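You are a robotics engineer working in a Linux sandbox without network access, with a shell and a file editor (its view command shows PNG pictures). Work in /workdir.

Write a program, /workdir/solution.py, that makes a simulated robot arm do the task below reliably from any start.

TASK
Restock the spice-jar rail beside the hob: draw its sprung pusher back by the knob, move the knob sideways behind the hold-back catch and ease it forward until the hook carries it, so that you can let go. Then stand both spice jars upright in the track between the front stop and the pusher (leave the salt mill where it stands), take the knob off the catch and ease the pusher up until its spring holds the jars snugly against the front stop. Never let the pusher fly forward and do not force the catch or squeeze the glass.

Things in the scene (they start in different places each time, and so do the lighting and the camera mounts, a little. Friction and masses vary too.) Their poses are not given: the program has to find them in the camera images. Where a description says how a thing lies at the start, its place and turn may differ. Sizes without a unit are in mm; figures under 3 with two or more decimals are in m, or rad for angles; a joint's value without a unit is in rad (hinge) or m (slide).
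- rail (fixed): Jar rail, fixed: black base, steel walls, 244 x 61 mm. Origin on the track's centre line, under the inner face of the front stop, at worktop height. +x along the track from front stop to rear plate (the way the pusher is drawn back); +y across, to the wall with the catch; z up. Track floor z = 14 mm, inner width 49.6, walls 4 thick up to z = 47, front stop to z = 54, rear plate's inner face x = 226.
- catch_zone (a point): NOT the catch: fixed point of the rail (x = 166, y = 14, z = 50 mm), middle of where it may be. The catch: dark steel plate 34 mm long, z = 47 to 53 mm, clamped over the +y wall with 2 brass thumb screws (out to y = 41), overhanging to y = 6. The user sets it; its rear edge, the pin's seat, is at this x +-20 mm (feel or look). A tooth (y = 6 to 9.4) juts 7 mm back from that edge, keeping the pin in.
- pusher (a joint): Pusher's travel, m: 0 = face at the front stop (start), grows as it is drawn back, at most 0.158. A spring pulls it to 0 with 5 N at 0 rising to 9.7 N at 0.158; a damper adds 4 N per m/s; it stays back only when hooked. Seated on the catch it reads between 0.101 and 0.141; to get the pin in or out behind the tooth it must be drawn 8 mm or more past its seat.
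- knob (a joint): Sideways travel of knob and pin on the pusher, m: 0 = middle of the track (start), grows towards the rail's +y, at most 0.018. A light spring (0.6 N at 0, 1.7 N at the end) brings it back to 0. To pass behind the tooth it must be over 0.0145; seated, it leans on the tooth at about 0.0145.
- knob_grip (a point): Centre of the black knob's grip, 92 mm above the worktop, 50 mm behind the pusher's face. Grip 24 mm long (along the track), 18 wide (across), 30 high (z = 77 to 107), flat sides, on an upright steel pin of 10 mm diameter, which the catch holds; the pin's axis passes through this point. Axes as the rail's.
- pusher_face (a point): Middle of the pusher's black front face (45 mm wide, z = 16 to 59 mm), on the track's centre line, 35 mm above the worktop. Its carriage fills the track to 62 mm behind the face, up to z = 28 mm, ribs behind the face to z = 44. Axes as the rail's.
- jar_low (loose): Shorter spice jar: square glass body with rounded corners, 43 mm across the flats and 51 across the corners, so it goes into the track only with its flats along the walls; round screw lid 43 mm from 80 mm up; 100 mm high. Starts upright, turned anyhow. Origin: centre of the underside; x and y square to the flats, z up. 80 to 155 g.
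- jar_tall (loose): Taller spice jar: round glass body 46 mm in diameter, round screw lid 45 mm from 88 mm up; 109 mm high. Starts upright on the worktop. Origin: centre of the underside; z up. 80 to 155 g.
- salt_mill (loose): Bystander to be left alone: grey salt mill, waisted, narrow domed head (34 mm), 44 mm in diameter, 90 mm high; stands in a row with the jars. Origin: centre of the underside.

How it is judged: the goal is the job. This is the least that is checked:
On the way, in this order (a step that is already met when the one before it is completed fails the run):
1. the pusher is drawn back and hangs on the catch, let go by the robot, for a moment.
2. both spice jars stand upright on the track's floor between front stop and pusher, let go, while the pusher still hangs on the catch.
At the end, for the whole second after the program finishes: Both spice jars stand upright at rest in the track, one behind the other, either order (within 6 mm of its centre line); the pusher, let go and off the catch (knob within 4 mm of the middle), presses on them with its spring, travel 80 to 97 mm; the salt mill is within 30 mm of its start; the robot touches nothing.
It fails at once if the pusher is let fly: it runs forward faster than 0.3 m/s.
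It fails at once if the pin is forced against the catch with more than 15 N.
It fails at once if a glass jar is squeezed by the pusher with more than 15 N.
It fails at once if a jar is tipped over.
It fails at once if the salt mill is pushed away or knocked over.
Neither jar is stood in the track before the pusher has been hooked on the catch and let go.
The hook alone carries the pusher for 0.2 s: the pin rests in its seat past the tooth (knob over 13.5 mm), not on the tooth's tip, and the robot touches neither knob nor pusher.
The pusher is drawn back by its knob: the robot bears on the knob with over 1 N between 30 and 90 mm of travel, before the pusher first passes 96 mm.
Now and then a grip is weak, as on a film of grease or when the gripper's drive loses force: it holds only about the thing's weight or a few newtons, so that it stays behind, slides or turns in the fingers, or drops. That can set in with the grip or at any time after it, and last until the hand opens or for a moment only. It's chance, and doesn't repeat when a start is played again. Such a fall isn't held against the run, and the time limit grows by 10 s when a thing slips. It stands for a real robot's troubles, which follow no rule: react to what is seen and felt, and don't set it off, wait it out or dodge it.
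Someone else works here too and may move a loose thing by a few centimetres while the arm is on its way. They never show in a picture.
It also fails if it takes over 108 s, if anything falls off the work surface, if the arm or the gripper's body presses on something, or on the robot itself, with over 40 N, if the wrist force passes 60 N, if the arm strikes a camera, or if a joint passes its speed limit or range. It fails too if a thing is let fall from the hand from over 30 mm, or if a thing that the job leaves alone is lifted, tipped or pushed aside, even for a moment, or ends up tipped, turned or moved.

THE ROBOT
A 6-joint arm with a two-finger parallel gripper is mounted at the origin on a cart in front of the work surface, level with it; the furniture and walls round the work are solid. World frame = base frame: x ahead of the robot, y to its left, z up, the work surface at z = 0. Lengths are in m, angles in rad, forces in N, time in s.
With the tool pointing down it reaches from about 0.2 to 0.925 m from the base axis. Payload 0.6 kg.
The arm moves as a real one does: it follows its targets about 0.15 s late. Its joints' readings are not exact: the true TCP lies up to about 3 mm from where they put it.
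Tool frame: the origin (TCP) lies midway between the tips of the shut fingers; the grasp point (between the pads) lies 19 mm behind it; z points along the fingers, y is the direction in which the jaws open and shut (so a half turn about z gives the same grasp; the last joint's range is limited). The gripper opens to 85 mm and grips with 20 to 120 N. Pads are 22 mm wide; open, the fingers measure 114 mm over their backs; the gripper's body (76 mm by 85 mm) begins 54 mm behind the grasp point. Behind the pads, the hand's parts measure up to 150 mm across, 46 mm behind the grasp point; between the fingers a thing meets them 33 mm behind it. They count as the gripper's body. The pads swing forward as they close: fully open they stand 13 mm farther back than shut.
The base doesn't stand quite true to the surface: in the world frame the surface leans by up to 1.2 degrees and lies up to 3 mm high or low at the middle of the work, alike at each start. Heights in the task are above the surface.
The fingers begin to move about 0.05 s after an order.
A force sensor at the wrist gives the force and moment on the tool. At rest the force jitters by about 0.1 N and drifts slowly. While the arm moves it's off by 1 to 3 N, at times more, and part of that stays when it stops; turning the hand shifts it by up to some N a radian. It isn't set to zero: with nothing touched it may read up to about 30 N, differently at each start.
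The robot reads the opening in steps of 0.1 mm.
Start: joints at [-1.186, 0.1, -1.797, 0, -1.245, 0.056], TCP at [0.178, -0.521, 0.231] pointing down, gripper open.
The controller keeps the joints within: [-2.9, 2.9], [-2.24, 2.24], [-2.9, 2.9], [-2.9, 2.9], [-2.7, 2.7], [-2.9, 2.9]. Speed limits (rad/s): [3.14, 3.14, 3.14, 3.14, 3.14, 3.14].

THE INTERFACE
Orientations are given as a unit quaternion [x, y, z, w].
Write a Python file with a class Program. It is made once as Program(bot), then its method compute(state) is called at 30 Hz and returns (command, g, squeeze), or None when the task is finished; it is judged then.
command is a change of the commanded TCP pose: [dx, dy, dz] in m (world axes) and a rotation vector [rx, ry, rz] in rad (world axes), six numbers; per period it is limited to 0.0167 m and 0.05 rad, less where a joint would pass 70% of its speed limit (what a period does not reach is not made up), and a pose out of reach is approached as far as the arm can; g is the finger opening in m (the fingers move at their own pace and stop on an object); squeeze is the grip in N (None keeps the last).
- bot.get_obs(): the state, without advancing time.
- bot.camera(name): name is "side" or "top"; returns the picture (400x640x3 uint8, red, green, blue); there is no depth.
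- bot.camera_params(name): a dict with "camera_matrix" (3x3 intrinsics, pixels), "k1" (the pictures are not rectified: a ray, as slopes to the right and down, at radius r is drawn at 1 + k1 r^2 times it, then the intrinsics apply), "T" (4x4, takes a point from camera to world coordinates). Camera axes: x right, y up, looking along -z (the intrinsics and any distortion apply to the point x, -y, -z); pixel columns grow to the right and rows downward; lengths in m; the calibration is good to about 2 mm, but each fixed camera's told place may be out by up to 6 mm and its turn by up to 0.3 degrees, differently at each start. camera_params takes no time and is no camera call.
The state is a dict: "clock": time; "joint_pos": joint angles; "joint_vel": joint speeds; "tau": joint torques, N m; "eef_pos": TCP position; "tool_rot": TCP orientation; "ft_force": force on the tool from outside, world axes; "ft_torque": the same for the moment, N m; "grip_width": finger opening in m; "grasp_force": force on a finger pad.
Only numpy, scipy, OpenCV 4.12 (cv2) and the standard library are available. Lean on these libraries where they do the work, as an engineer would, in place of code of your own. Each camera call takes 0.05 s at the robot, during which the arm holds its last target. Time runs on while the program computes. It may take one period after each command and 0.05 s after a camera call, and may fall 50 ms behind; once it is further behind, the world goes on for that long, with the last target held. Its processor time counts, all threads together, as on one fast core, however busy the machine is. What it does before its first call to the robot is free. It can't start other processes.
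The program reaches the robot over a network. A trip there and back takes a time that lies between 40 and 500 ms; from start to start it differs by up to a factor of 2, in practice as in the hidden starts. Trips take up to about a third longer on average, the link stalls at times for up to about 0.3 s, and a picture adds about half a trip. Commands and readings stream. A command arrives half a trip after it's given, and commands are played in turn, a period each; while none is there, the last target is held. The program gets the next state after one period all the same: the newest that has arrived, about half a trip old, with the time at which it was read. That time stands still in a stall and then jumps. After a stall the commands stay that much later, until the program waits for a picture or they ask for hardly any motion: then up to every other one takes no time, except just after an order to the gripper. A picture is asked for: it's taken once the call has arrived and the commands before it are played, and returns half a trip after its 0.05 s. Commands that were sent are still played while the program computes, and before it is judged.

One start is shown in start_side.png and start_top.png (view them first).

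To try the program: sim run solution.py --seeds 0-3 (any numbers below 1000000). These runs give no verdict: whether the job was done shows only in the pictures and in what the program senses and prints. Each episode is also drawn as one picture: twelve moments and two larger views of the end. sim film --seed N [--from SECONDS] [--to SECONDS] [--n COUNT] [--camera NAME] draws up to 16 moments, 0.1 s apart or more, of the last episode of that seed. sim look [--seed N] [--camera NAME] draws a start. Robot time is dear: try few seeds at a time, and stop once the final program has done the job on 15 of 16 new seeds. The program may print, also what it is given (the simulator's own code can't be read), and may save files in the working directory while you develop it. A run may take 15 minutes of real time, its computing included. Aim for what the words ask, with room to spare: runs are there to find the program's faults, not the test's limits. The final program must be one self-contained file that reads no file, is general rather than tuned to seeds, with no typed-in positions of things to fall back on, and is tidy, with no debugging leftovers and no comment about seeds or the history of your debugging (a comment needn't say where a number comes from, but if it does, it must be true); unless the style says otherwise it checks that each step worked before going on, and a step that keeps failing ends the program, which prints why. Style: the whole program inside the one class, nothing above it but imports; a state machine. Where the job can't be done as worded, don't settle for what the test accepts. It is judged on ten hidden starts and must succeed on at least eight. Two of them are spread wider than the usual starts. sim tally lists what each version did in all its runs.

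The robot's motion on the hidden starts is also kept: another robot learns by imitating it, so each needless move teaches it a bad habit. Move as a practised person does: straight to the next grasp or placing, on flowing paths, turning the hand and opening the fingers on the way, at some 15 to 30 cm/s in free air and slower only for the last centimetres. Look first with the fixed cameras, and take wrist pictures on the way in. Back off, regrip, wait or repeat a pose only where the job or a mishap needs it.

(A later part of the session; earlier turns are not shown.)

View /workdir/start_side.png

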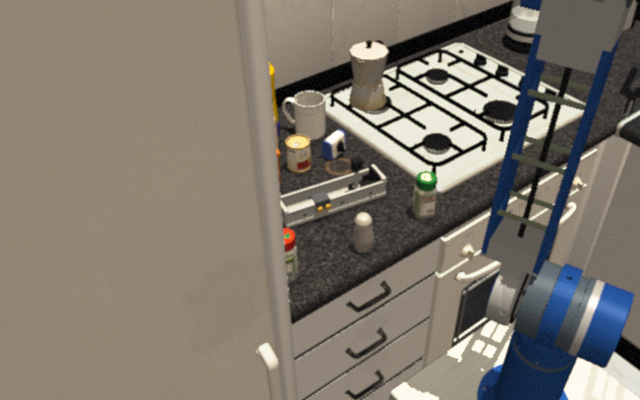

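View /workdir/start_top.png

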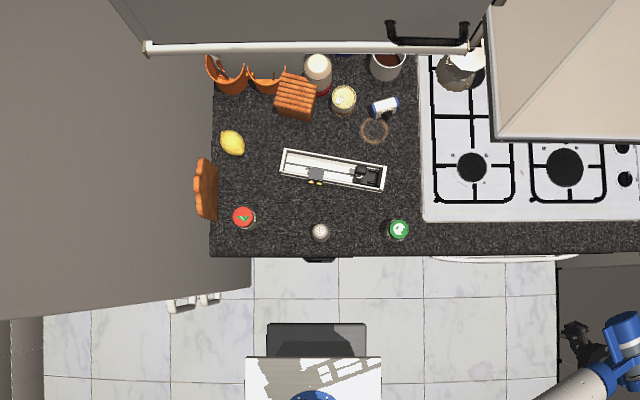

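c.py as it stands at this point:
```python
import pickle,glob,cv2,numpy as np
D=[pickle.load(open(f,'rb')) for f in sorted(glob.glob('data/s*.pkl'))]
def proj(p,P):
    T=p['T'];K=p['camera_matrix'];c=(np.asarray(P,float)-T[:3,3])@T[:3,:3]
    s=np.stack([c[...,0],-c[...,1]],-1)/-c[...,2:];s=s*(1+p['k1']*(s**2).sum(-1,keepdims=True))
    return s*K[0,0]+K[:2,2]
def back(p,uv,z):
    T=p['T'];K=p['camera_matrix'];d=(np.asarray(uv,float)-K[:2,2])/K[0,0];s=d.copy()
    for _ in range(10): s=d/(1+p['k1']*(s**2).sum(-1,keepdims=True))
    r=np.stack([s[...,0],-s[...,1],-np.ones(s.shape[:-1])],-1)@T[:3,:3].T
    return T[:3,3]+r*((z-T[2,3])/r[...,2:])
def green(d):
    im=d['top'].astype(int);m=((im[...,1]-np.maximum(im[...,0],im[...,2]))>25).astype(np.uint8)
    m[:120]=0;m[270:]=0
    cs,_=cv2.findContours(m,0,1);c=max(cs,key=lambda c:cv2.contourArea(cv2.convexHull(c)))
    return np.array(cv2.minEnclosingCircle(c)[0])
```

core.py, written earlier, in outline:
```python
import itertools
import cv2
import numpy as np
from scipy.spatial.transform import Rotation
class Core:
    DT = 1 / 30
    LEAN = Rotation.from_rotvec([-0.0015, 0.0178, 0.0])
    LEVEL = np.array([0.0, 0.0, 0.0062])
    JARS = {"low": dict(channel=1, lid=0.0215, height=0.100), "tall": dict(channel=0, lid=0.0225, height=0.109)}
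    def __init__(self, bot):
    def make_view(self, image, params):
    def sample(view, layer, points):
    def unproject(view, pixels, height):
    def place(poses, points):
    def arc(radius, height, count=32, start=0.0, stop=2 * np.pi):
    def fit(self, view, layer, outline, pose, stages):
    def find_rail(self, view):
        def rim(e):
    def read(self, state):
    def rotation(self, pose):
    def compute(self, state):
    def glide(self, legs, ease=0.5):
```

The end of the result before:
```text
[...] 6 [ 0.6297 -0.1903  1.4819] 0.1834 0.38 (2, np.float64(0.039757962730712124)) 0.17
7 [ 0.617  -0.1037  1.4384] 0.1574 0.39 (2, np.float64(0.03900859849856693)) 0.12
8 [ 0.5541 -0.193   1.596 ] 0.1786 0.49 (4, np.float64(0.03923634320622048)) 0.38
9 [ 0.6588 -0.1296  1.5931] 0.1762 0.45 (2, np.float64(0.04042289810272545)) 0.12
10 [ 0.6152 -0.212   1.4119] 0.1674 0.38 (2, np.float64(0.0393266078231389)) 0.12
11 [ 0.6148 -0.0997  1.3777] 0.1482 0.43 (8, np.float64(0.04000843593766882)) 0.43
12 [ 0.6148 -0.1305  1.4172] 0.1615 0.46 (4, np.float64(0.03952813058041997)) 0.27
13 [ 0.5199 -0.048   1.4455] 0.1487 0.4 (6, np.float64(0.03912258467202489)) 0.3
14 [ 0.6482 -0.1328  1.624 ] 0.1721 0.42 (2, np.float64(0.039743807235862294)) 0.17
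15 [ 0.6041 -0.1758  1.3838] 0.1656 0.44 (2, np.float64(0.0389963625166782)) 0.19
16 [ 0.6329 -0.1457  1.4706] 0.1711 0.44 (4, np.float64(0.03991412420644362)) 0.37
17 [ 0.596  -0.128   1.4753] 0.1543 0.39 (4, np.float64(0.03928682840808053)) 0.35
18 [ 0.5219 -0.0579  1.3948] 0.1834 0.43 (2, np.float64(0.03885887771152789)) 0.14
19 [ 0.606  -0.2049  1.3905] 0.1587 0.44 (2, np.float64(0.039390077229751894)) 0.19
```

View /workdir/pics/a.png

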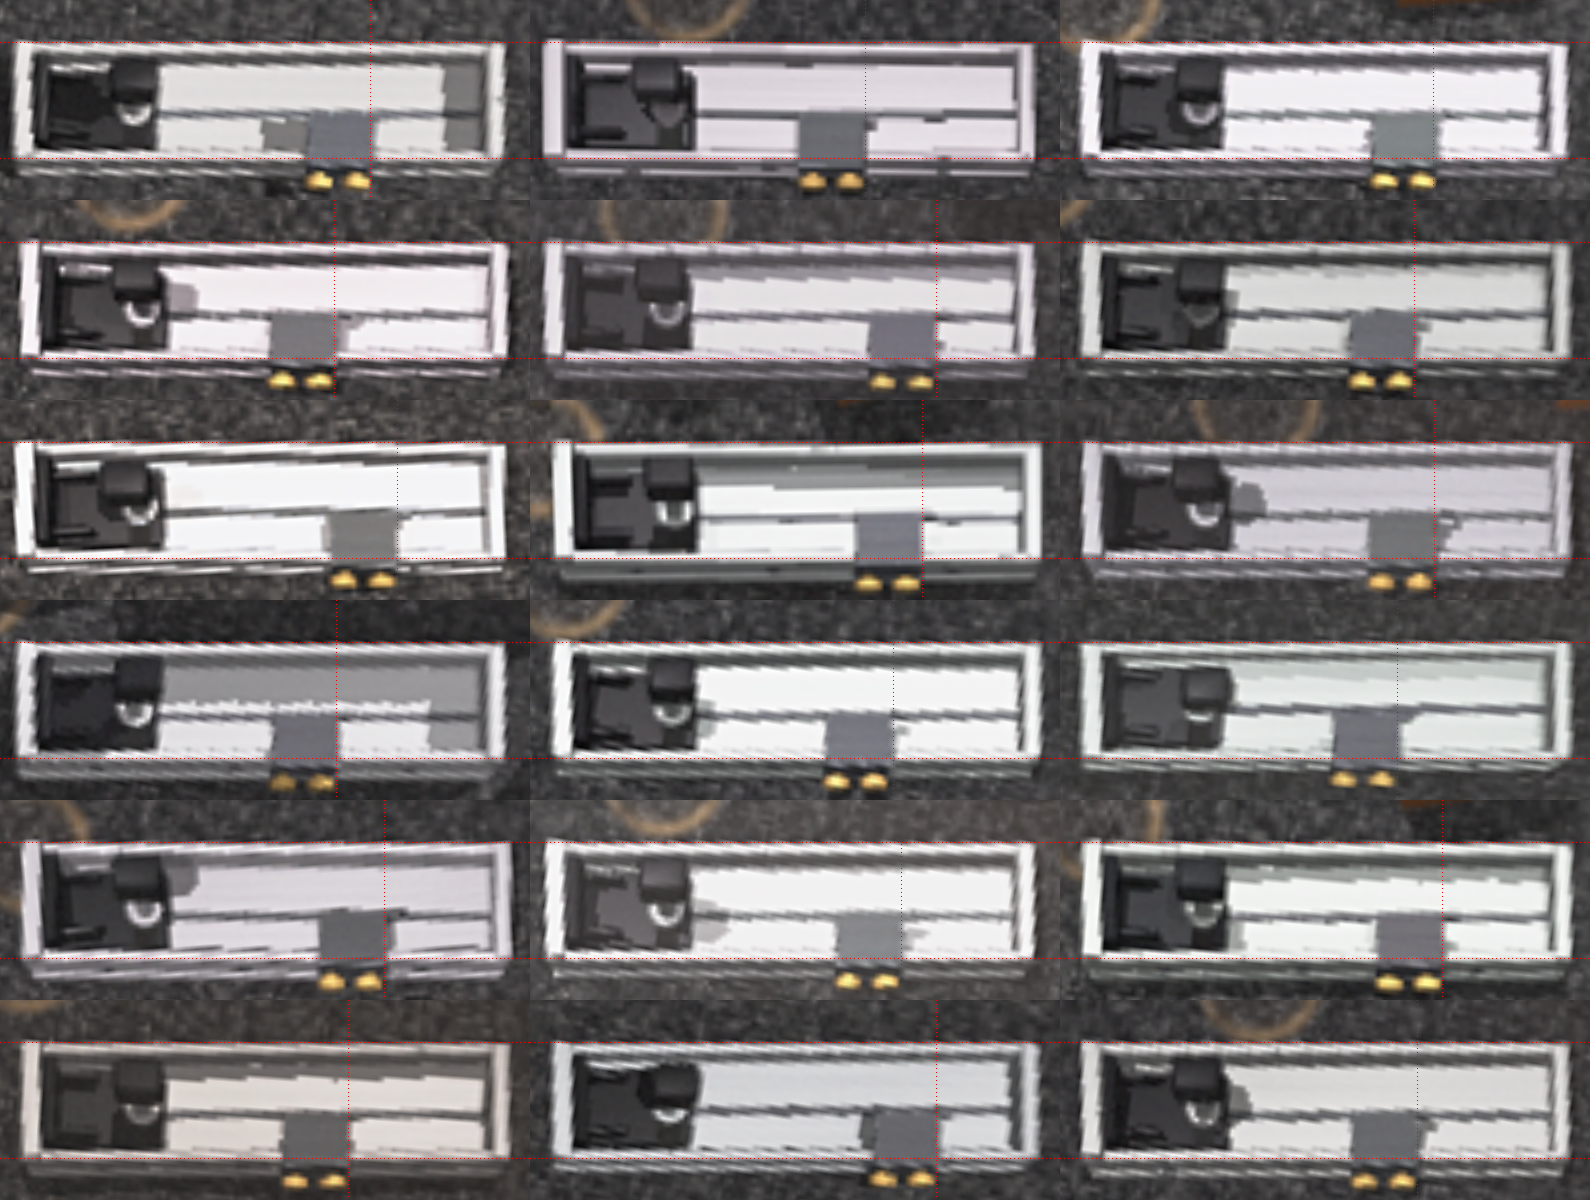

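```bash
cd /workdir; python3 - <<'E'
from c import *
from core import Core
np.set_printoptions(precision=1,suppress=True,linewidth=200)
c=Core(None);O=[]
for i,d in enumerate(D):
    v=c.make_view(d['top'],d['top_p']);r=c.find_rail(v);g=v['image'].mean(2)
    out=[]
    for sg in (-1,1):
        ys=np.arange(-.003,.003,.0001)
        X,Y=np.meshgrid(np.linspace(.0,.224,160),sg*(.0288+ys))
        f=lambda e:c.sample(v,g,c.place(r[0],np.c_[X.ravel(),Y.ravel()+sg*e,0*X.ravel()+.047]).reshape(*X.shape,3))
        s=(f(-.0012)-f(.0012)).reshape(len(ys),8,20).mean(2)
        out.append(sg*ys[s.argmax(0)]*1e3)
    print(i,*out)
cv2.imwrite('pics/a.png',np.vstack([cv2.resize(D[i]['top'][y:y+50,x:x+130],None,fx=12,fy=12,interpolation=cv2.INTER_NEAREST) for i,x,y in ((8,280,170),(14,258,135))])[:,:,::-1])
E
```

View /workdir/pics/a.png

```text
0 [-0.5 -0.2 -0.1 -0.4 -0.2 -0.1 -0.3 -0.2] [0.6 0.2 0.4 0.5 0.4 2.9 0.3 0.6]
1 [-0.3 -0.2 -0.2 -0.3 -0.2 -0.2 -0.2 -0.3] [ 0.2  0.2  0.3  0.3 -0.   0.1  0.3  0.3]
2 [-0.3 -0.4 -0.5 -0.2 -0.2 -0.3 -0.2 -0.1] [0.4 0.3 0.3 0.5 0.4 2.9 0.9 0.8]
3 [ 0.2 -1.2 -0.7 -0.3  0.2  0.7  1.1 -0.6] [-0.   0.4  0.9 -0.6  2.9  0.3  0.5  1.1]
4 [-0.4 -0.3 -0.4  0.1 -0.1 -0.2 -0.4 -0.4] [0.2 0.2 0.2 0.2 0.3 2.9 0.4 0.4]
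5 [-0.1 -0.2 -0.2 -0.2 -0.1  0.2  0.  -0.2] [ 0.3  0.3  0.1 -0.   2.9 -0.   0.4  0.2]
6 [-0.4 -0.6 -0.2 -0.2 -0.3 -0.1 -0.1 -0.3] [0.6 0.2 0.4 0.6 0.5 0.6 0.7 0.5]
7 [-0.2 -0.2  0.  -0.3 -0.2 -0.4 -0.3 -0.8] [0.2 0.5 0.1 0.6 0.1 0.6 0.2 0.4]
8 [-0.3 -1.  -0.5  0.1 -0.6 -0.3  0.3 -0.5] [ 0.6 -0.   0.4  0.8  0.2  1.4  1.   0.4]
9 [-0.3 -0.6 -0.9  0.9  0.5  0.2 -0.3 -0.7] [ 0.3 -0.  -0.3  1.4  1.1  2.9  0.2 -0.1]
10 [-0.1 -0.2  0.  -0.2  0.1 -0.2 -0.1 -0.3] [0.3 0.1 0.3 0.2 0.2 2.9 0.1 0.3]
11 [-0.1 -0.3 -0.1  0.  -0.1  0.1  0.  -0.1] [0.5 0.2 0.3 0.4 2.9 0.5 0.4 0.4]
12 [-0.2 -0.3 -0.3 -0.2 -0.3 -0.2 -0.3 -0.3] [0.3 0.2 0.3 0.3 0.3 2.9 0.4 0.4]
13 [ 0.  -0.2 -0.1  0.  -0.2 -0.3 -0.1 -0.2] [ 0.3 -0.   0.1  0.4  1.3 -0.1  0.3  0.3]
14 [-0.4 -0.3 -0.2 -0.1  0.  -0.1 -0.1 -0.1] [ 0.4 -0.   0.2  0.1 -0.   2.9 -0.1  0.2]
15 [-0.4 -0.4 -0.4 -0.3 -0.3 -0.2 -0.3 -0.3] [0.5 0.4 0.4 0.4 0.3 2.9 0.5 0.5]
16 [-0.4 -0.4 -0.2 -0.2 -0.2 -0.3 -0.4 -0.4] [0.5 0.7 0.6 0.6 0.7 2.9 0.8 0.8]
17 [-0.3 -0.1 -0.1  0.   0.   0.1  0.1  0. ] [ 0.1  0.1  0.1 -0.   1.   0.1  0.1 -0. ]
18 [ 0.2  0.1 -0.1  0.1  0.2  0.   0.  -0.2] [-0.  -0.1 -0.1 -0.1 -0.1 -0.1 -0.1 -0.2]
19 [-0.2 -0.1 -0.1 -0.1 -0.2 -0.2 -0.3 -0.4] [ 0.1 -0.   0.2  0.1  0.2  0.4 -0.   0.1]
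```

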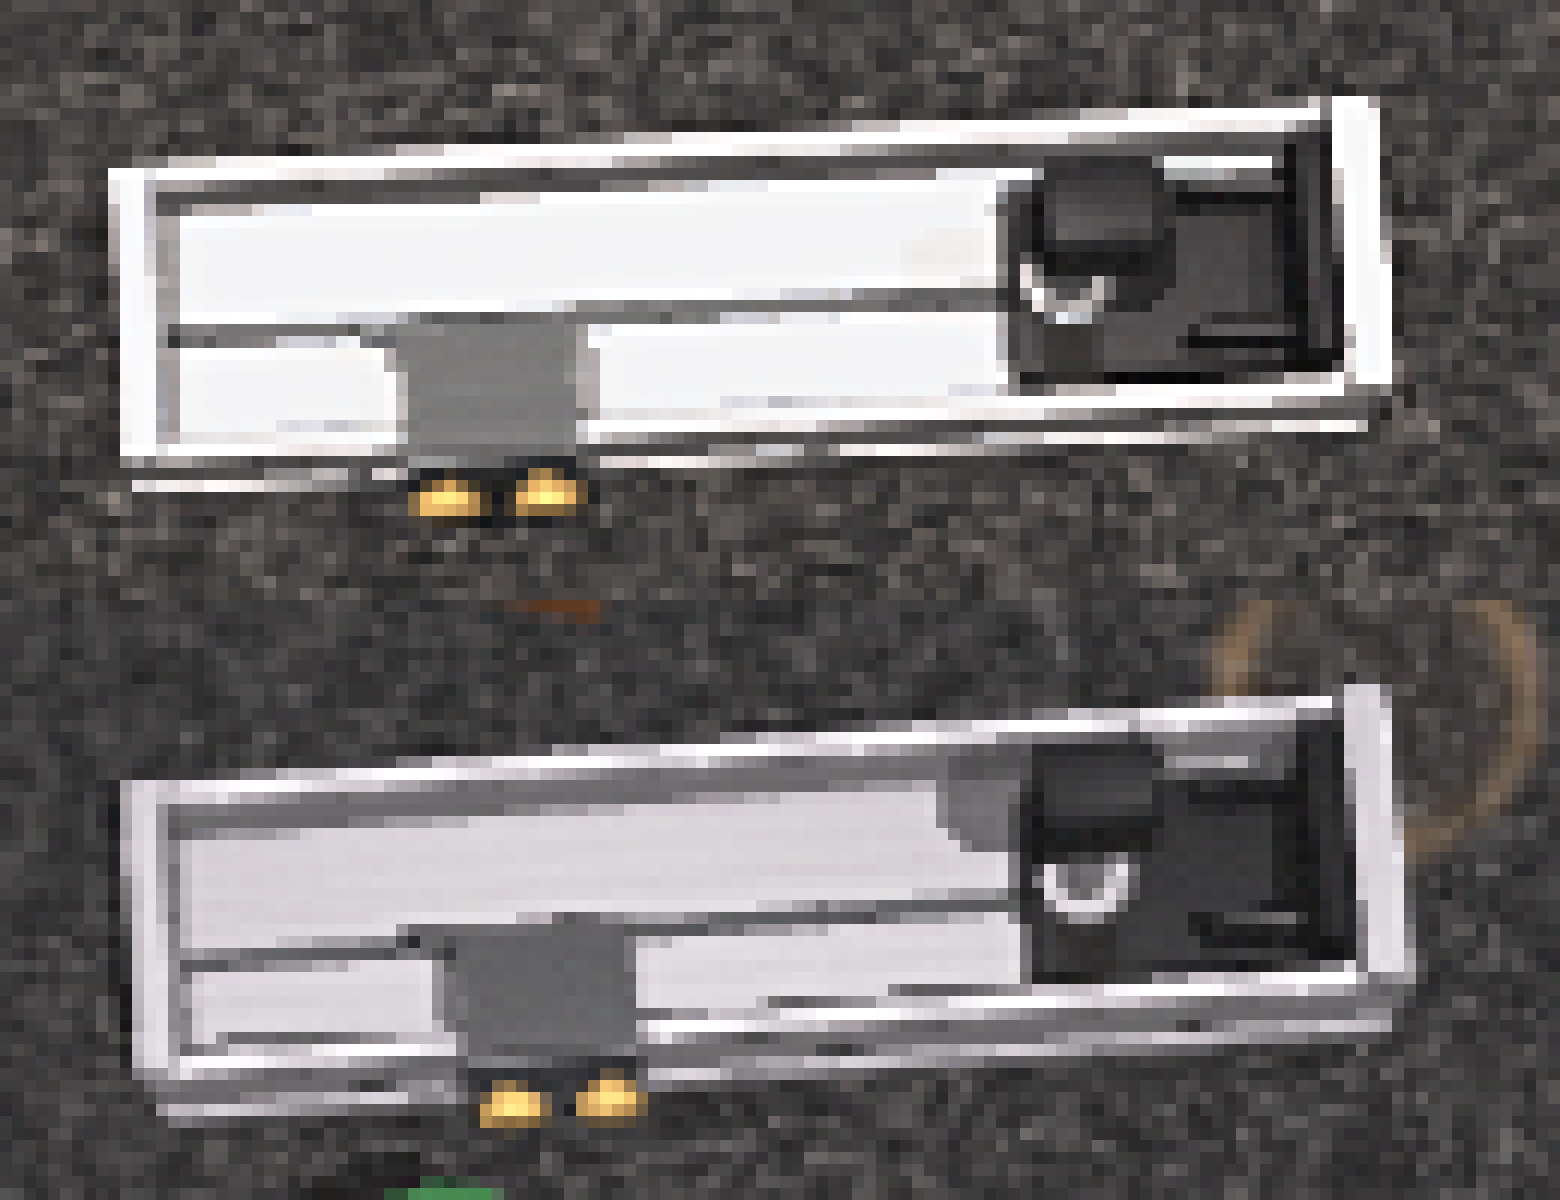

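```bash
cd /workdir; cat > ex2b.py <<'E'

import pickle
class Program(Core):
    def compute(s,st):
        r=Core.compute(s,st)
        if r is not None: s.log.append(dict(st,tcp=s.tcp,f=s.force,pose=s.pose.copy(),g=s.opening,tag=s.tag))
        else:
            k='%06d'%(abs(s.pics[0]['top_p']['T'][0,3])*1e6);print(k)
            pickle.dump((s.log,s.pics,s.rail),open('/workdir/data/e2_%s.pkl'%k,'wb'))
        return r
    def snap(s):
        d={}
        for c in ('side','top'):
            d[c]=s.bot.camera(c);d[c+'_p']=s.bot.camera_params(c);d[c+'_st']=s.bot.get_obs()
        s.pics.append(d);return d
    def ramp(s,g,T):
        for s.opening in np.linspace(s.opening,g,int(T*30)): yield
    def main(s):
        s.log=[];s.pics=[];s.tag=''
        d=s.snap();s.rail,seat,_=s.find_rail(s.make_view(d['top'],d['top_p']))
        W=lambda x,y,z,a=0:np.r_[s.place(s.rail,[[x,y,z]])[0],s.rail[2]+a,0]
        s.opening=.06
        yield from s.glide([(W(.06,0,.135),.28)])
        yield from s.wait(.3);s.snap()
        yield from s.glide([(W(.06,0,.084),.1)])
        yield from s.wait(.5);s.tag='zero';yield from s.wait(.5);s.snap()
        s.tag='close';yield from s.ramp(.026,1.);yield from s.wait(.5)
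        s.tag='';yield from s.ramp(.05,.5)
        yield from s.glide([(W(.05,.009,.084,-np.pi/2),.1)])
        yield from s.wait(.5);s.tag='zero2';yield from s.wait(.3)
        s.tag='';yield from s.ramp(.0,1.);yield from s.wait(.4)
        f0=s.force.copy();ey=np.array([-np.sin(s.rail[2]),np.cos(s.rail[2]),0]);s.tag='lat'
        while (s.force-f0)@ey<5:
            s.pose=s.pose-np.r_[ey,0,0]*.008/30;yield
        yield from s.wait(.5)
        y0=(s.tcp-W(0,0,0)[:3])@ey;print('y0',y0)
        s.tag='';s.opening=.06;yield from s.wait(.4)
        yield from s.glide([(W(.058,y0,.084,.1),.1)])
        for dy in (.002,.006):
            yield from s.glide([(W(.058,y0+dy,.084,.1),.1)],.3)
            yield from s.wait(.5);s.tag='z%g'%dy;yield from s.wait(.5)
            s.tag='';yield from s.ramp(.025,.6);yield from s.wait(.4)
            s.tag='g%g'%dy;yield from s.wait(.5);s.tag='';yield from s.ramp(.055,.6)
        yield from s.glide([(W(.052,y0,.118,.0),.1)])
        s.opening=0;yield from s.wait(.7);f0=s.force.copy();s.tag='z'
        while (s.force-f0)[2]<3:
            s.pose=s.pose-[0,0,.008/30,0,0];yield
        yield from s.wait(.3);print('z',s.tcp[2])
E
cat core.py ex2b.py > ex2.py; sim run ex2.py --seeds 0,1,2,4,9,11,13,16
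```

```text
seed 0: ran (28.62 s)
  peaks (forces smoothed over 0.04 s; joint_speed as a share of its limit): {'wrist_N': 16.54, 'joint_speed': 0.36}
  printed:
    y0 0.0029177023150269658
    z 0.10556549238862122
    358313
seed 1: ran (29.44 s)
  peaks (forces smoothed over 0.04 s; joint_speed as a share of its limit): {'wrist_N': 15.09, 'joint_speed': 0.37}
  printed:
    y0 -0.004269984500114662
    z 0.10543666389040036
    358024
seed 2: ran (29.12 s)
  peaks (forces smoothed over 0.04 s; joint_speed as a share of its limit): {'wrist_N': 18.27, 'joint_speed': 0.36}; upsets: ['jar_low was moved 19 mm at 2.9 s']
  printed:
    y0 0.004243281332365266
    z 0.10534608399565457
    344720
seed 4: ran (30.46 s)
  peaks (forces smoothed over 0.04 s; joint_speed as a share of its limit): {'wrist_N': 15.58, 'joint_speed': 0.36}
  printed:
    y0 -0.00788789067476091
    z 0.10546644745250337
    360164
seed 9: stopped at 34.77 s: the arm or the gripper's body pressed on something with over 40 N (gripper body on bottle_yellow_c0) (34.77 s)
  peaks (forces smoothed over 0.04 s; joint_speed as a share of its limit): {'wrist_N': 31.75, 'joint_speed': 0.36}; upsets: ['jar_low was moved 22 mm at 2.8 s']
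  printed:
    y0 -0.15777508719139094
seed 11: ran (31.14 s, 0.06 s of it while the program computed)
  peaks (forces smoothed over 0.04 s; joint_speed as a share of its limit): {'wrist_N': 18.81, 'joint_speed': 0.36}
  printed:
    y0 -0.008465818705131637
    z 0.10540731375645837
    335523
seed 13: ran (28.8 s, 0.12 s of it while the program computed)
  peaks (forces smoothed over 0.04 s; joint_speed as a share of its limit): {'wrist_N': 20.36, 'joint_speed': 0.37}; upsets: ['jar_low was moved 32 mm at 2.2 s']
  printed:
    y0 0.003411226283996837
    z 0.10519886748093112
    358488
seed 16: ran (30.06 s, 0.08 s of it while the program computed)
  peaks (forces smoothed over 0.04 s; joint_speed as a share of its limit): {'wrist_N': 15.87, 'joint_speed': 0.36}; upsets: ['jar_low was moved 20 mm at 3.4 s']
  printed:
    y0 -0.0028386004479239403
    z 0.10549039121916881
    332512
seed 0 drawn, picture: /workdir/pics/film_29_0.png
seed 1 drawn, picture: /workdir/pics/film_29_1.png
seed 2 drawn, picture: /workdir/pics/film_29_2.png
seed 4 drawn, picture: /workdir/pics/film_29_4.png
seed 9 drawn, picture: /workdir/pics/film_29_9.png
seed 11 drawn, picture: /workdir/pics/film_29_11.png
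seed 13 drawn, picture: /workdir/pics/film_29_13.png
seed 16 drawn, picture: /workdir/pics/film_29_16.png
8 run
```

```bash
cd /workdir; cat > an2.py <<'E'
import pickle,glob,cv2,numpy as np
from core import Core
from scipy.spatial.transform import Rotation as R
np.set_printoptions(precision=1,suppress=True,linewidth=200)
c=Core(None);E=[]
for f in sorted(glob.glob('data/e2_*')):
    L,P,rail=pickle.load(open(f,'rb'))
    ex=np.array([np.cos(rail[2]),np.sin(rail[2]),0]);ey=np.cross([0,0,1],ex);o=np.r_[rail[:2],0]
    T=lambda t:[l for l in L if l['tag']==t]
    f0=np.mean([l['f'] for l in T('zero')],0)
    cl=T('close');i=next(i for i,l in enumerate(cl) if (l['f']-f0)@ex<-1.5)
    w=(cl[i]['grip_width']+cl[i-1]['grip_width'])/2
    x0=(cl[i-1]['tcp']-o)@ex-w/2+.012-.05
    la=T('lat');F=np.array([(l['f']-la[0]['f'])@ey for l in la]);Y=np.array([(l['tcp']-o)@ey for l in la])
    j=np.argmax(F>3.5);y0=Y[j]
    G=[]
    for dy in (.002,.006):
        def m(t):
            q=T(t);return np.mean([np.r_[R.from_quat(l['tool_rot']).inv().apply(l['ft_force']),R.from_quat(l['tool_rot']).inv().apply(l['ft_torque'])] for l in q],0)
        d=m('g%g'%dy)-m('z%g'%dy);ry=-.0125
        rx=(d[5]+ry*d[0])/d[1]
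        yh=(T('g%g'%dy)[-1]['tcp']-o)@ey
        G.append((rx*1e3,(yh-rx-y0)*1e3))
    print(f,'x0 %.1f y0 %.1f (end %.1f)'%(x0*1e3,y0*1e3,Y[-1]*1e3),np.array(G).ravel(),d[:3])
    E.append((rail,x0*ex+y0*ey,P))
pickle.dump(E,open('e2.pkl','wb'))
# look at wrist and tube in hand-fixed coordinates, shifted by the touched offset
A=[];B=[]
for rail,off,P in E:
    p=P[1];c.read(p['top_st']);v=c.make_view(p['top'],p['top_p']);q1=p['top_st']['joint_pos'][0]
    X,Y=np.meshgrid(np.arange(.06,-.1,-.0005),np.arange(.13,-.06,-.0005),indexing='ij')
    pts=c.place(np.r_[(c.tcp-off)[:2],q1],np.c_[X.ravel(),Y.ravel(),0*X.ravel()+c.tcp[2]+.345]).reshape(*X.shape,3)
    A.append(c.sample(v,v['image'],pts))
A.append(np.mean(A,0))
cv2.imwrite('pics/a.png',np.vstack([np.hstack(A[:4]),np.hstack(A[4:8])]).astype(np.uint8)[:,:,::-1])
E
python3 an2.py
```

View /workdir/pics/a.png

```text
data/e2_332512.pkl x0 5.5 y0 -1.9 (end -2.8) [ 12.9 -12.2  12.5  -7.9] [-0.1  5.2 -0.4]
data/e2_335523.pkl x0 -0.1 y0 -7.4 (end -8.4) [ 11.6 -11.6  12.4  -8.5] [-0.3  5.3 -4.2]
data/e2_344720.pkl x0 -5.4 y0 5.2 (end 4.2) [ 11.7 -11.5  11.7  -7.6] [ 0.1  5.7 -4. ]
data/e2_358024.pkl x0 -7.2 y0 -3.5 (end -4.3) [ 11.  -10.9  15.6 -11.3] [-0.4  4.7 -4.7]
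data/e2_358313.pkl x0 1.0 y0 3.7 (end 2.9) [ 9.3 -8.9 11.2 -6.8] [-0.1  5.2 -3.2]
data/e2_358488.pkl x0 -2.4 y0 4.1 (end 3.4) [10.4 -9.8 12.1 -7.6] [ 0.   5.6 -4.1]
data/e2_360164.pkl x0 -0.7 y0 -7.1 (end -7.9) [ 9.  -8.8 10.4 -6.2] [-0.1  5.6 -3.9]
```

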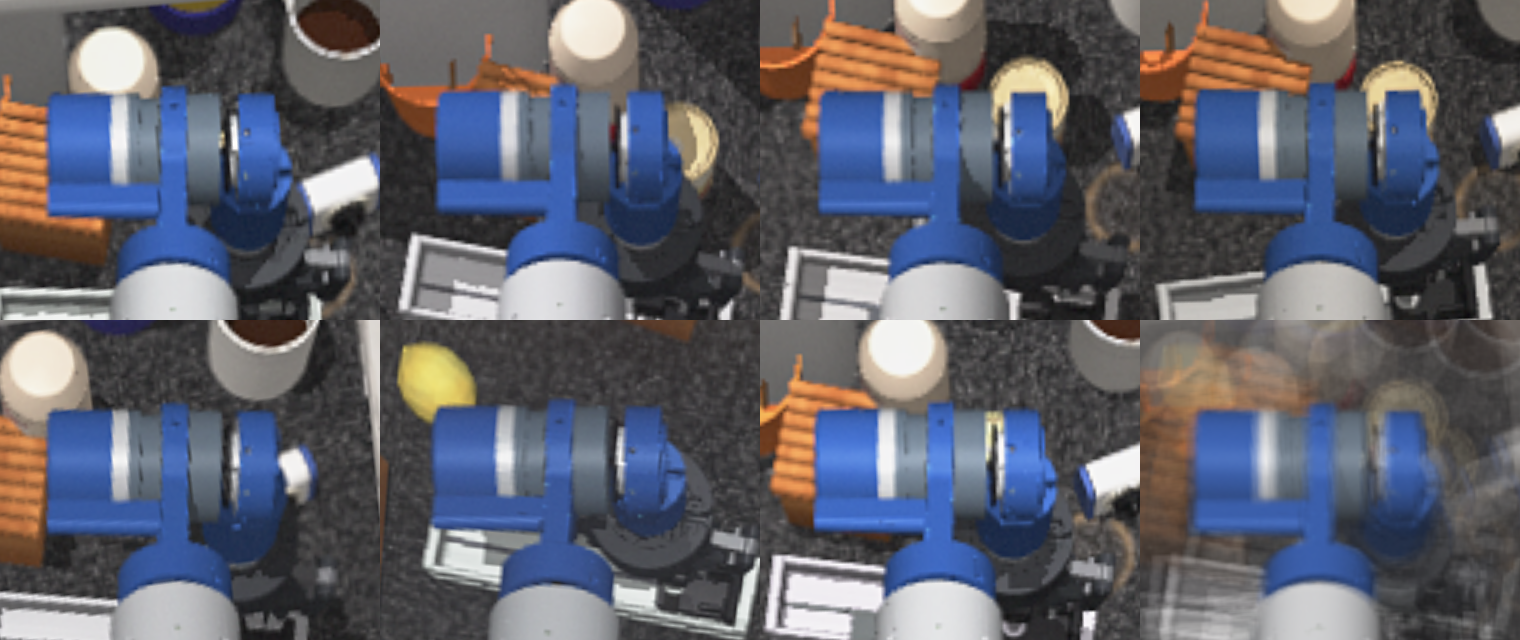

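```bash
cd /workdir; cat > an3.py <<'E'
import pickle,glob,cv2,numpy as np
from core import Core
np.set_printoptions(precision=1,suppress=True,linewidth=200)
c=Core(None);E=pickle.load(open('e2.pkl','rb'))
def tint(v,ch,full):
    f=v['image'];o=np.delete(f,ch,2).max(2)
    return np.clip((f[...,ch]-o)/(f[...,ch]+20)/full,0,1)
ST=lambda n:[(.004,(.003,.003,0),(n,n,0)),(.002,(.001,.001,0),(3,3,0)),(.002,(.0002,.0002,0),(4,4,0))]
def lid(v,ch,r,z,g,side,n):
    f=v['image']
    m=tint(v,ch,.45 if ch==0 else .22) if side else np.clip((f[...,ch]-np.delete(f,ch,2).max(2))/(110 if ch==0 else 55),0,1)
    d=v['eye'][:2]-g[:2]
    def ol(e):
        if not side: return c.arc(r+e,z)
        return np.vstack([c.arc(r+e,z+e*.7,20,np.pi/2,1.5*np.pi),c.arc(r+e,z-.02-e*.7,20,-np.pi/2,np.pi/2),c.arc(r+e,z-.007,2),c.arc(r+e,z-.013,2)])
    p,s=c.fit(v,m,ol,np.r_[g[:2],np.arctan2(d[1],d[0])],ST(n));return p[:2],s
def tube(p,r=.0175,h=.215):
    c.read(p['side_st']);v=c.make_view(p['side'],p['side_p']);m=tint(v,2,.3);z=c.tcp[2]+h
    d=v['eye'][:2]-c.tcp[:2]
    ol=lambda e:np.vstack([c.arc(r+e,z-e,16,-1.2,1.2)]+[c.arc(r+e,z+k,2) for k in np.linspace(.003,.05,16)])
    q,s=c.fit(v,m,ol,np.r_[c.tcp[:2],np.arctan2(d[1],d[0])],ST(10));return q[:2]-c.tcp[:2],s
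def wrist(p,h=.33):
    c.read(p['top_st']);v=c.make_view(p['top'],p['top_p']);m=tint(v,2,.3);z=c.tcp[2]+h;q1=p['top_st']['joint_pos'][0]
    n=20;I=np.ones(n)
    ol=lambda e:np.vstack([np.c_[(.0+e)*I+.022,np.linspace(.076,.098,n),z*I],np.c_[(-.04-e)*I,np.linspace(.055,.098,n),z*I],
       np.c_[np.linspace(-.012,.012,n),(.1+e)*I,(z+.018)*I],np.c_[np.linspace(-.012,.012,n),(.071-e)*I,(z+.018)*I]])
    q,s=c.fit(v,m,ol,np.r_[c.tcp[:2],q1],ST(10));return q[:2]-c.tcp[:2],s,q1
if __name__=='__main__':
  DD=[]
  for rail,off,P in E:
    p=P[0];vt=c.make_view(p['top'],p['top_p']);vs=c.make_view(p['side'],p['side_p']);ds=[]
    for ch,r,z in ((1,.0215,.1),(0,.0225,.109)):
        a,_=lid(vt,ch,r,z,np.array([.52,0]),False,70);b,s=lid(vs,ch,r,z,a,True,10)
        if s>.6: ds.append(b-a)
    DD.append(np.mean(ds,0))
  for r,h in ((.0175,.205),(.0175,.215),(.0185,.215),(.0165,.215),(.0175,.225)):
    res=np.array([[np.r_[(d-t[0]-off[:2])*1e3,t[1]*100] for t in (tube(p,r,h) for p in P[1:])] for (rail,off,P),d in zip(E,DD)])
    print('tube',r,h,res.mean((0,1)),res.std((0,1)))
    if (r,h)==(.0175,.215): print(res.reshape(-1,6))
  for h in (.29,.31,.33,.35):
    res=np.array([[np.r_[(-t[0]-off[:2])*1e3@np.array([[np.cos(t[2]),-np.sin(t[2])],[np.sin(t[2]),np.cos(t[2])]]),t[1]*100] for t in (wrist(p,h) for p in P[1:])] for (rail,off,P) in E])
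    print('wrist',h,res.mean((0,1)),res.std((0,1)))
    if h==.31: print(np.c_[res.reshape(-1,6),[e[1][:2]*1e3 for e in E]])
E
python3 an3.py
```

```text
tube 0.0175 0.205 [ 17.5 -11.8  55.7] [2.6 2.2 8.1]
tube 0.0175 0.215 [ 26.3 -16.8  48. ] [ 5.8  4.9 11.5]
[[ 33.1 -23.1  67.2  26.7 -22.4  53.4]
 [ 32.6 -22.3  63.7  29.2 -22.1  57.3]
 [ 27.7 -15.9  39.1  31.5 -10.9  48.8]
 [ 29.1 -20.6  54.7  31.3 -17.7  54.9]
 [ 18.4 -10.   34.4  15.6  -9.8  32.3]
 [ 29.  -15.1  44.6  25.1 -20.7  55.2]
 [ 23.6 -13.1  36.   15.6 -11.1  30.7]]
tube 0.0185 0.215 [ 26.5 -17.   59.8] [ 5.4  4.1 12.8]
tube 0.0165 0.215 [ 25.3 -16.8  44.6] [ 7.9  6.3 10.7]
tube 0.0175 0.225 [ 26.9 -16.7  32.4] [6.5 6.  3.3]
wrist 0.29 [-10.2  -6.   63.3] [1.5 2.8 8.8]
wrist 0.31 [-4.1 -4.4 73.6] [0.9 2.7 7.2]
[[-3.6 -6.1 72.  -4.4 -5.9 83.5  2.5  5.3]
 [-3.6 -3.6 68.5 -5.2 -4.6 72.2  7.2 -1.6]
 [-3.2 -1.  66.6 -3.7  0.6 73.4 -6.1 -4.4]
 [-3.3 -2.4 76.5 -4.7 -2.6 82.2  4.  -7. ]
 [-4.  -7.6 58.  -5.6 -8.  71.6 -3.5  1.7]
 [-2.1 -7.7 68.1 -4.3 -7.5 72.  -4.4 -1.9]
 [-4.1 -2.5 82.7 -5.3 -2.7 83.7  6.8 -2. ]]
wrist 0.33 [ 1.9 -1.9 81.5] [1.1 2.3 6.7]
wrist 0.35 [ 7.6 -0.6 84.1] [1.7 2.4 9. ]
```

```bash
cd /workdir; cat > an4.py <<'E'
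from an3 import *
DD=[]
for rail,off,P in E:
    p=P[0];vt=c.make_view(p['top'],p['top_p']);vs=c.make_view(p['side'],p['side_p']);ds=[]
    for ch,r,z in ((1,.0215,.1),(0,.0225,.109)):
        a,_=lid(vt,ch,r,z,np.array([.52,0]),False,70);b,s=lid(vs,ch,r,z,a,True,10)
        if s>.6: ds.append(b-a)
    DD.append(np.mean(ds,0))
for r,h in ((.0175,.185),(.0185,.185),(.0195,.185),(.0185,.19),(.0185,.18)):
    res=np.array([[np.r_[(d-t[0]-off[:2])*1e3,t[1]*100] for t in (tube(p,r,h) for p in P[1:])] for (rail,off,P),d in zip(E,DD)])
    print('tube',r,h,res.mean((0,1)),res.std((0,1)))
    if (r,h)==(.0185,.185): print(res.reshape(-1,6))
# wrist features one at a time: position along a normal, against height
def edge(p,off,kind,h):
    c.read(p['top_st']);v=c.make_view(p['top'],p['top_p']);z=c.tcp[2]+h;q1=p['top_st']['joint_pos'][0]
    m=tint(v,2,.3);n=20;I=np.ones(n);g=v['image'].min(2)/255
    ol,ax,m={'far':(lambda e:np.c_[(.017+e)*I,np.linspace(.076,.096,n),z*I],0,m),
     'near':(lambda e:np.c_[(-.042-e)*I,np.linspace(.055,.096,n),z*I],0,m),
     'end':(lambda e:np.c_[np.linspace(-.03,.005,n),(.102+e)*I,z*I],1,m),
     'stripe':(lambda e:np.vstack([np.c_[np.linspace(-.02,.005,n),(.07+.003+e)*I,z*I],np.c_[np.linspace(-.02,.005,n),(.07-.003-e)*I,z*I]]),1,g),
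     'bar':(lambda e:np.vstack([np.c_[np.linspace(-.02,.005,n),(.043+.006+e)*I,z*I],np.c_[np.linspace(-.02,.005,n),(.043-.006-e)*I,z*I]]),1,m)}[kind]
    st=[0,0,0];st[ax]=.0002;nn=[0,0,0];nn[ax]=60
    q,s=c.fit(v,m,ol,np.r_[(c.tcp-off)[:2],q1],[(.0015,st,nn)])
    d=q[:2]-(c.tcp-off)[:2];return (d@np.array([[np.cos(q1),-np.sin(q1)],[np.sin(q1),np.cos(q1)]]))[ax]*1e3
for k in ('far','near','end','stripe','bar'):
    for h in (.3,.32,.34,.36):
        r=np.array([[edge(p,off,k,h) for p in P[1:]] for rail,off,P in E]);print(k,h,r.mean().round(1),r.std().round(2),r.T.ravel())
E
python3 an4.py
```

```text
tube 0.0175 0.185 [-9.8  8.8 56.2] [3.6 4.2 4.9]
tube 0.0185 0.185 [-10.3   9.8  61.1] [3.3 3.5 5.8]
[[-13.5  11.7  66.2 -15.3   8.9  54.4]
 [-14.7   9.8  60.2 -15.9   8.4  56.2]
 [ -8.1  15.6  61.7  -6.7  16.8  54.5]
 [-10.9   9.   72.2  -8.4  12.1  56.9]
 [ -5.7   4.9  70.5  -5.9   5.9  59.7]
 [ -7.7  10.9  57.5  -9.9   4.3  61.9]
 [ -9.8  10.   68.2 -11.    9.1  54.7]]
tube 0.0195 0.185 [-11.2  10.4  71.2] [ 2.8  3.  11.9]
tube 0.0185 0.19 [-2.9  4.8 62.3] [3.2 3.6 7.2]
tube 0.0185 0.18 [-16.8  14.6  58.2] [2.5 3.6 5.8]
far 0.3 11.9 0.21 [12.  12.  12.  12.  12.  11.2 12.  12.  12.  12.  12.  12.  12.  12. ]
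far 0.32 6.6 0.78 [5.8 5.8 5.4 6.2 7.4 6.2 7.2 6.2 6.8 5.8 6.2 8.2 7.4 7.2]
far 0.34 -0.0 1.17 [-1.8 -1.6 -1.2 -0.4  0.2  1.2  0.4 -1.   0.  -0.6  0.   1.2  2.6  0.8]
far 0.36 -6.5 1.81 [-9.2 -8.8 -8.  -6.8 -7.  -3.8 -6.4 -8.2 -6.8 -7.  -6.2 -5.6 -2.2 -5.6]
near 0.3 7.9 1.56 [ 6.8  7.4  5.8  6.8  7.2  4.8  7.6  9.2  9.8  8.6  9.4  9.8  7.8 10.2]
near 0.32 2.7 1.53 [0.6 1.4 0.4 1.6 1.4 1.4 2.2 3.4 4.2 3.4 4.4 4.2 4.4 5. ]
near 0.34 -2.5 1.88 [-5.4 -4.4 -5.  -3.4 -4.4 -2.  -3.2 -2.6 -1.4 -1.8 -0.4 -1.4  1.2 -0.2]
near 0.36 -7.6 2.45 [-11.6 -10.2 -10.2  -8.6 -10.2  -5.4  -8.6  -8.4  -7.   -6.8  -5.4  -7.   -2.2  -5.4]
end 0.3 6.0 1.79 [7.6 5.  3.2 5.  6.6 9.4 4.6 7.6 5.2 4.  5.6 7.  9.  4.8]
end 0.32 4.2 1.7 [6.  3.  1.4 3.  5.6 6.4 2.8 6.  3.6 2.  3.8 6.2 6.2 3.2]
end 0.34 2.4 1.86 [ 4.8  1.  -0.6  1.   4.8  3.4  1.   4.6  1.8  0.2  2.   5.4  3.4  1.4]
end 0.36 0.6 2.13 [ 3.4 -1.2 -2.6 -1.   3.8  0.4 -0.6  3.2 -0.2 -1.6  0.   4.4  0.6 -0.2]
stripe 0.3 0.6 1.96 [ 3.  -1.8 -2.  -0.2  0.8  3.4  0.   3.  -1.  -2.   0.   1.2  3.8 -0.2]
stripe 0.32 -0.4 1.82 [ 2.4 -2.6 -3.  -1.2  0.8  1.4 -0.8  2.2 -2.  -3.  -1.   0.8  1.4 -1. ]
stripe 0.34 -1.4 1.96 [ 1.4 -3.6 -4.  -2.2  0.6 -0.6 -1.6  1.6 -3.2 -4.8 -2.   0.6 -0.6 -1.8]
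stripe 0.36 -2.6 2.22 [ 0.6 -4.6 -6.2 -3.2  0.4 -3.  -3.   0.6 -4.2 -5.8 -3.   0.4 -3.  -2.6]
bar 0.3 -1.8 2.0 [ 0.6 -3.8 -4.8 -2.4 -1.8  1.8 -2.4  0.4 -3.8 -4.  -2.2 -1.6  1.2 -2.6]
bar 0.32 -2.0 1.77 [ 0.4 -3.4 -5.2 -2.8 -1.   0.  -2.8  0.4 -3.6 -4.4 -2.6 -1.   0.  -2.6]
bar 0.34 -2.5 1.86 [ 0.2 -4.  -5.8 -3.4 -0.4 -1.8 -3.   0.2 -4.2 -5.  -3.  -0.4 -1.6 -2.8]
bar 0.36 -2.9 2.14 [ 0.2 -4.8 -6.4 -3.8  0.  -3.6 -3.2  0.  -4.6 -5.6 -3.4  0.2 -3.4 -2.8]
```

```bash
cd /workdir; cat > an5.py <<'E'
from an3 import *
from c import D
def logo(v,xy):
    k=np.arange(-16,17)*.001;X,Y=np.meshgrid(k,k);m=np.hypot(X,Y)<.0155;x,y=X[m],Y[m]
    A=np.radians(np.arange(0,360,1.))
    return x,y,A,c.sample(v,v['image'][...,0].copy(),c.place(np.c_[np.tile(xy,(360,1)),A],np.c_[x,y,0*x+.1]))
def nrm(a): a=a-a.mean(-1,keepdims=True);return a/np.linalg.norm(a,axis=-1,keepdims=True)
ang=pickle.load(open('ang.pkl','rb'))
S=[];S2=[];C=[]
for d in D:
    vt=c.make_view(d['top'],d['top_p']);vs=c.make_view(d['side'],d['side_p'])
    a,_=lid(vt,1,.0215,.1,np.array([.52,0]),False,70);b,s=lid(vs,1,.0215,.1,a,True,10)
    x,y,A,s1=logo(vt,a);S.append(nrm(s1));S2.append((nrm(logo(vs,b)[3]),s));C.append((vt,a))
I=np.degrees(ang).round().astype(int)
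for _ in range(3):
    T=np.mean([s[i] for s,i in zip(S,I)],0);I=np.array([(s@T).argmax() for s in S])
# glass corners: fourth harmonic around the shoulder
for z in (.06,.068,.075):
    pr=np.mean([c.sample(v,v['image'].mean(2),c.place([np.r_[a,A[i]]],c.arc(.0235,z,360)))[0] for (v,a),i in zip(C,I)],0)
    h=(pr*np.exp(4j*(np.arange(360)+.5)*np.pi/180)).mean();print(z,abs(h),np.degrees(np.angle(h))/4%90-45)
# simple model of the logo
def model(p):
    s=lambda t:1/(1+np.exp(-t/.0007))
    disc=s(p[0]-np.hypot(x,y));hole=s(.002-abs(x-p[1]))*s(p[2]-abs(y));notch=s(x-p[3])*s(p[4]-abs(y))
    return nrm(disc*(1-hole)*(1-notch))
for p in ([.013,-.005,.004,.008,.006],[.013,-.005,.004,.008,.02],[.013,-.005,.0035,.0085,.0065]):
    M=model(p);J=np.array([(s@M).argmax() for s in S]);e=(J-I+180)%360-180;print(p,e,e.mean(),e.std(),np.mean([(s@M).max() for s in S]))
    J2=np.array([(s@M).argmax() for s,_ in S2]);print((J2-J+180)%360-180,np.array([(s@M).max()*100 for s,_ in S2]).round())
M=model([.013,-.005,.004,.008,.006])
for f,tm in (('344720',2.9),('358488',2.2),('332512',3.4)):
    L,P,rail=pickle.load(open('data/e2_%s.pkl'%f,'rb'))
    for p in P[:2]:
        vt=c.make_view(p['top'],p['top_p']);vs=c.make_view(p['side'],p['side_p'])
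        a,s0=lid(vt,1,.0215,.1,np.array([.52,0]),False,70)
        if p is P[0]: a0=a
        b,s=lid(vs,1,.0215,.1,a0,True,20)
        print(a*1e3,round(s0,2),(nrm(logo(vt,a)[3])@M).argmax(),b*1e3,round(s,2),(nrm(logo(vs,b)[3])@M).argmax())
    l=min(L,key=lambda l:abs(l['clock']-tm));print('   tcp',l['tcp']*1e3,np.linalg.norm(l['tcp']-np.r_[a0,0]),np.linalg.norm(l['tcp'][:2]-a0))
E
python3 an5.py
```

```text
0.06 8.777312992711703 12.881595043753563
0.068 11.139750988461106 12.848870509698116
0.075 11.856381253525845 12.703436834418234
[0.013, -0.005, 0.004, 0.008, 0.006] [7 5 6 5 6 6 5 5 5 6 5 3 5 7 4 5 4 3 5 5] 5.1 1.044030650891055 0.9450425652981307
[  2   1  -2   1 112  -1   0  -2   2   0   0  -3   0  -3  -2  -1   1   1   0   9] [88. 88. 92. 90. 45. 89. 84. 88. 91. 85. 92. 90. 83. 90. 86. 92. 91. 90. 89. 78.]
[0.013, -0.005, 0.004, 0.008, 0.02] [ 7  1  3  0  6 -2  3  1  6  6  2 -1  2  5  0  5  0  3  1  2] 2.5 2.539685019840059 0.9399822996175493
[ -5   7   0   6 112   3  -6   3   3  -6   4   4   7  -2  -1   0   5  -2   3  17] [90. 90. 92. 93. 51. 91. 83. 90. 92. 88. 93. 89. 87. 93. 91. 92. 93. 92. 91. 78.]
[0.013, -0.005, 0.0035, 0.0085, 0.0065] [7 5 6 5 6 6 6 5 6 6 7 3 5 8 4 5 5 4 5 5] 5.45 1.116915395184434 0.9437589980100014
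[  2   1  -2   1 112  -1  -1  -2   2  -1  -2  -3   0  -4  -2  -1   0   0   1   9] [89. 89. 93. 91. 45. 90. 85. 89. 91. 86. 94. 91. 84. 91. 87. 93. 92. 91. 89. 79.]
[512.5 -79.4] 0.85 151 [513.6 -73.2] 0.77 150
[529.4 -88.8] 0.85 150 [530.8 -82.9] 0.71 150
   tcp [ 498.3 -173.8  159.1] 0.1855616306678916 0.09553811763877657
[ 460.  -106.6] 0.86 53 [ 453.  -109.9] 0.76 52
[ 442.1 -133.6] 0.87 51 [ 436.1 -136.6] 0.78 54
   tcp [ 342.5 -267.1  183.9] 0.27083223852270333 0.19886525752651454
[504.   83.1] 0.86 340 [514.4  81.8] 0.78 341
[523.4  79.2] 0.85 339 [533.8  77.9] 0.78 340
   tcp [ 593.3 -128.7  145.2] 0.2718585325031824 0.22982514579668087
```

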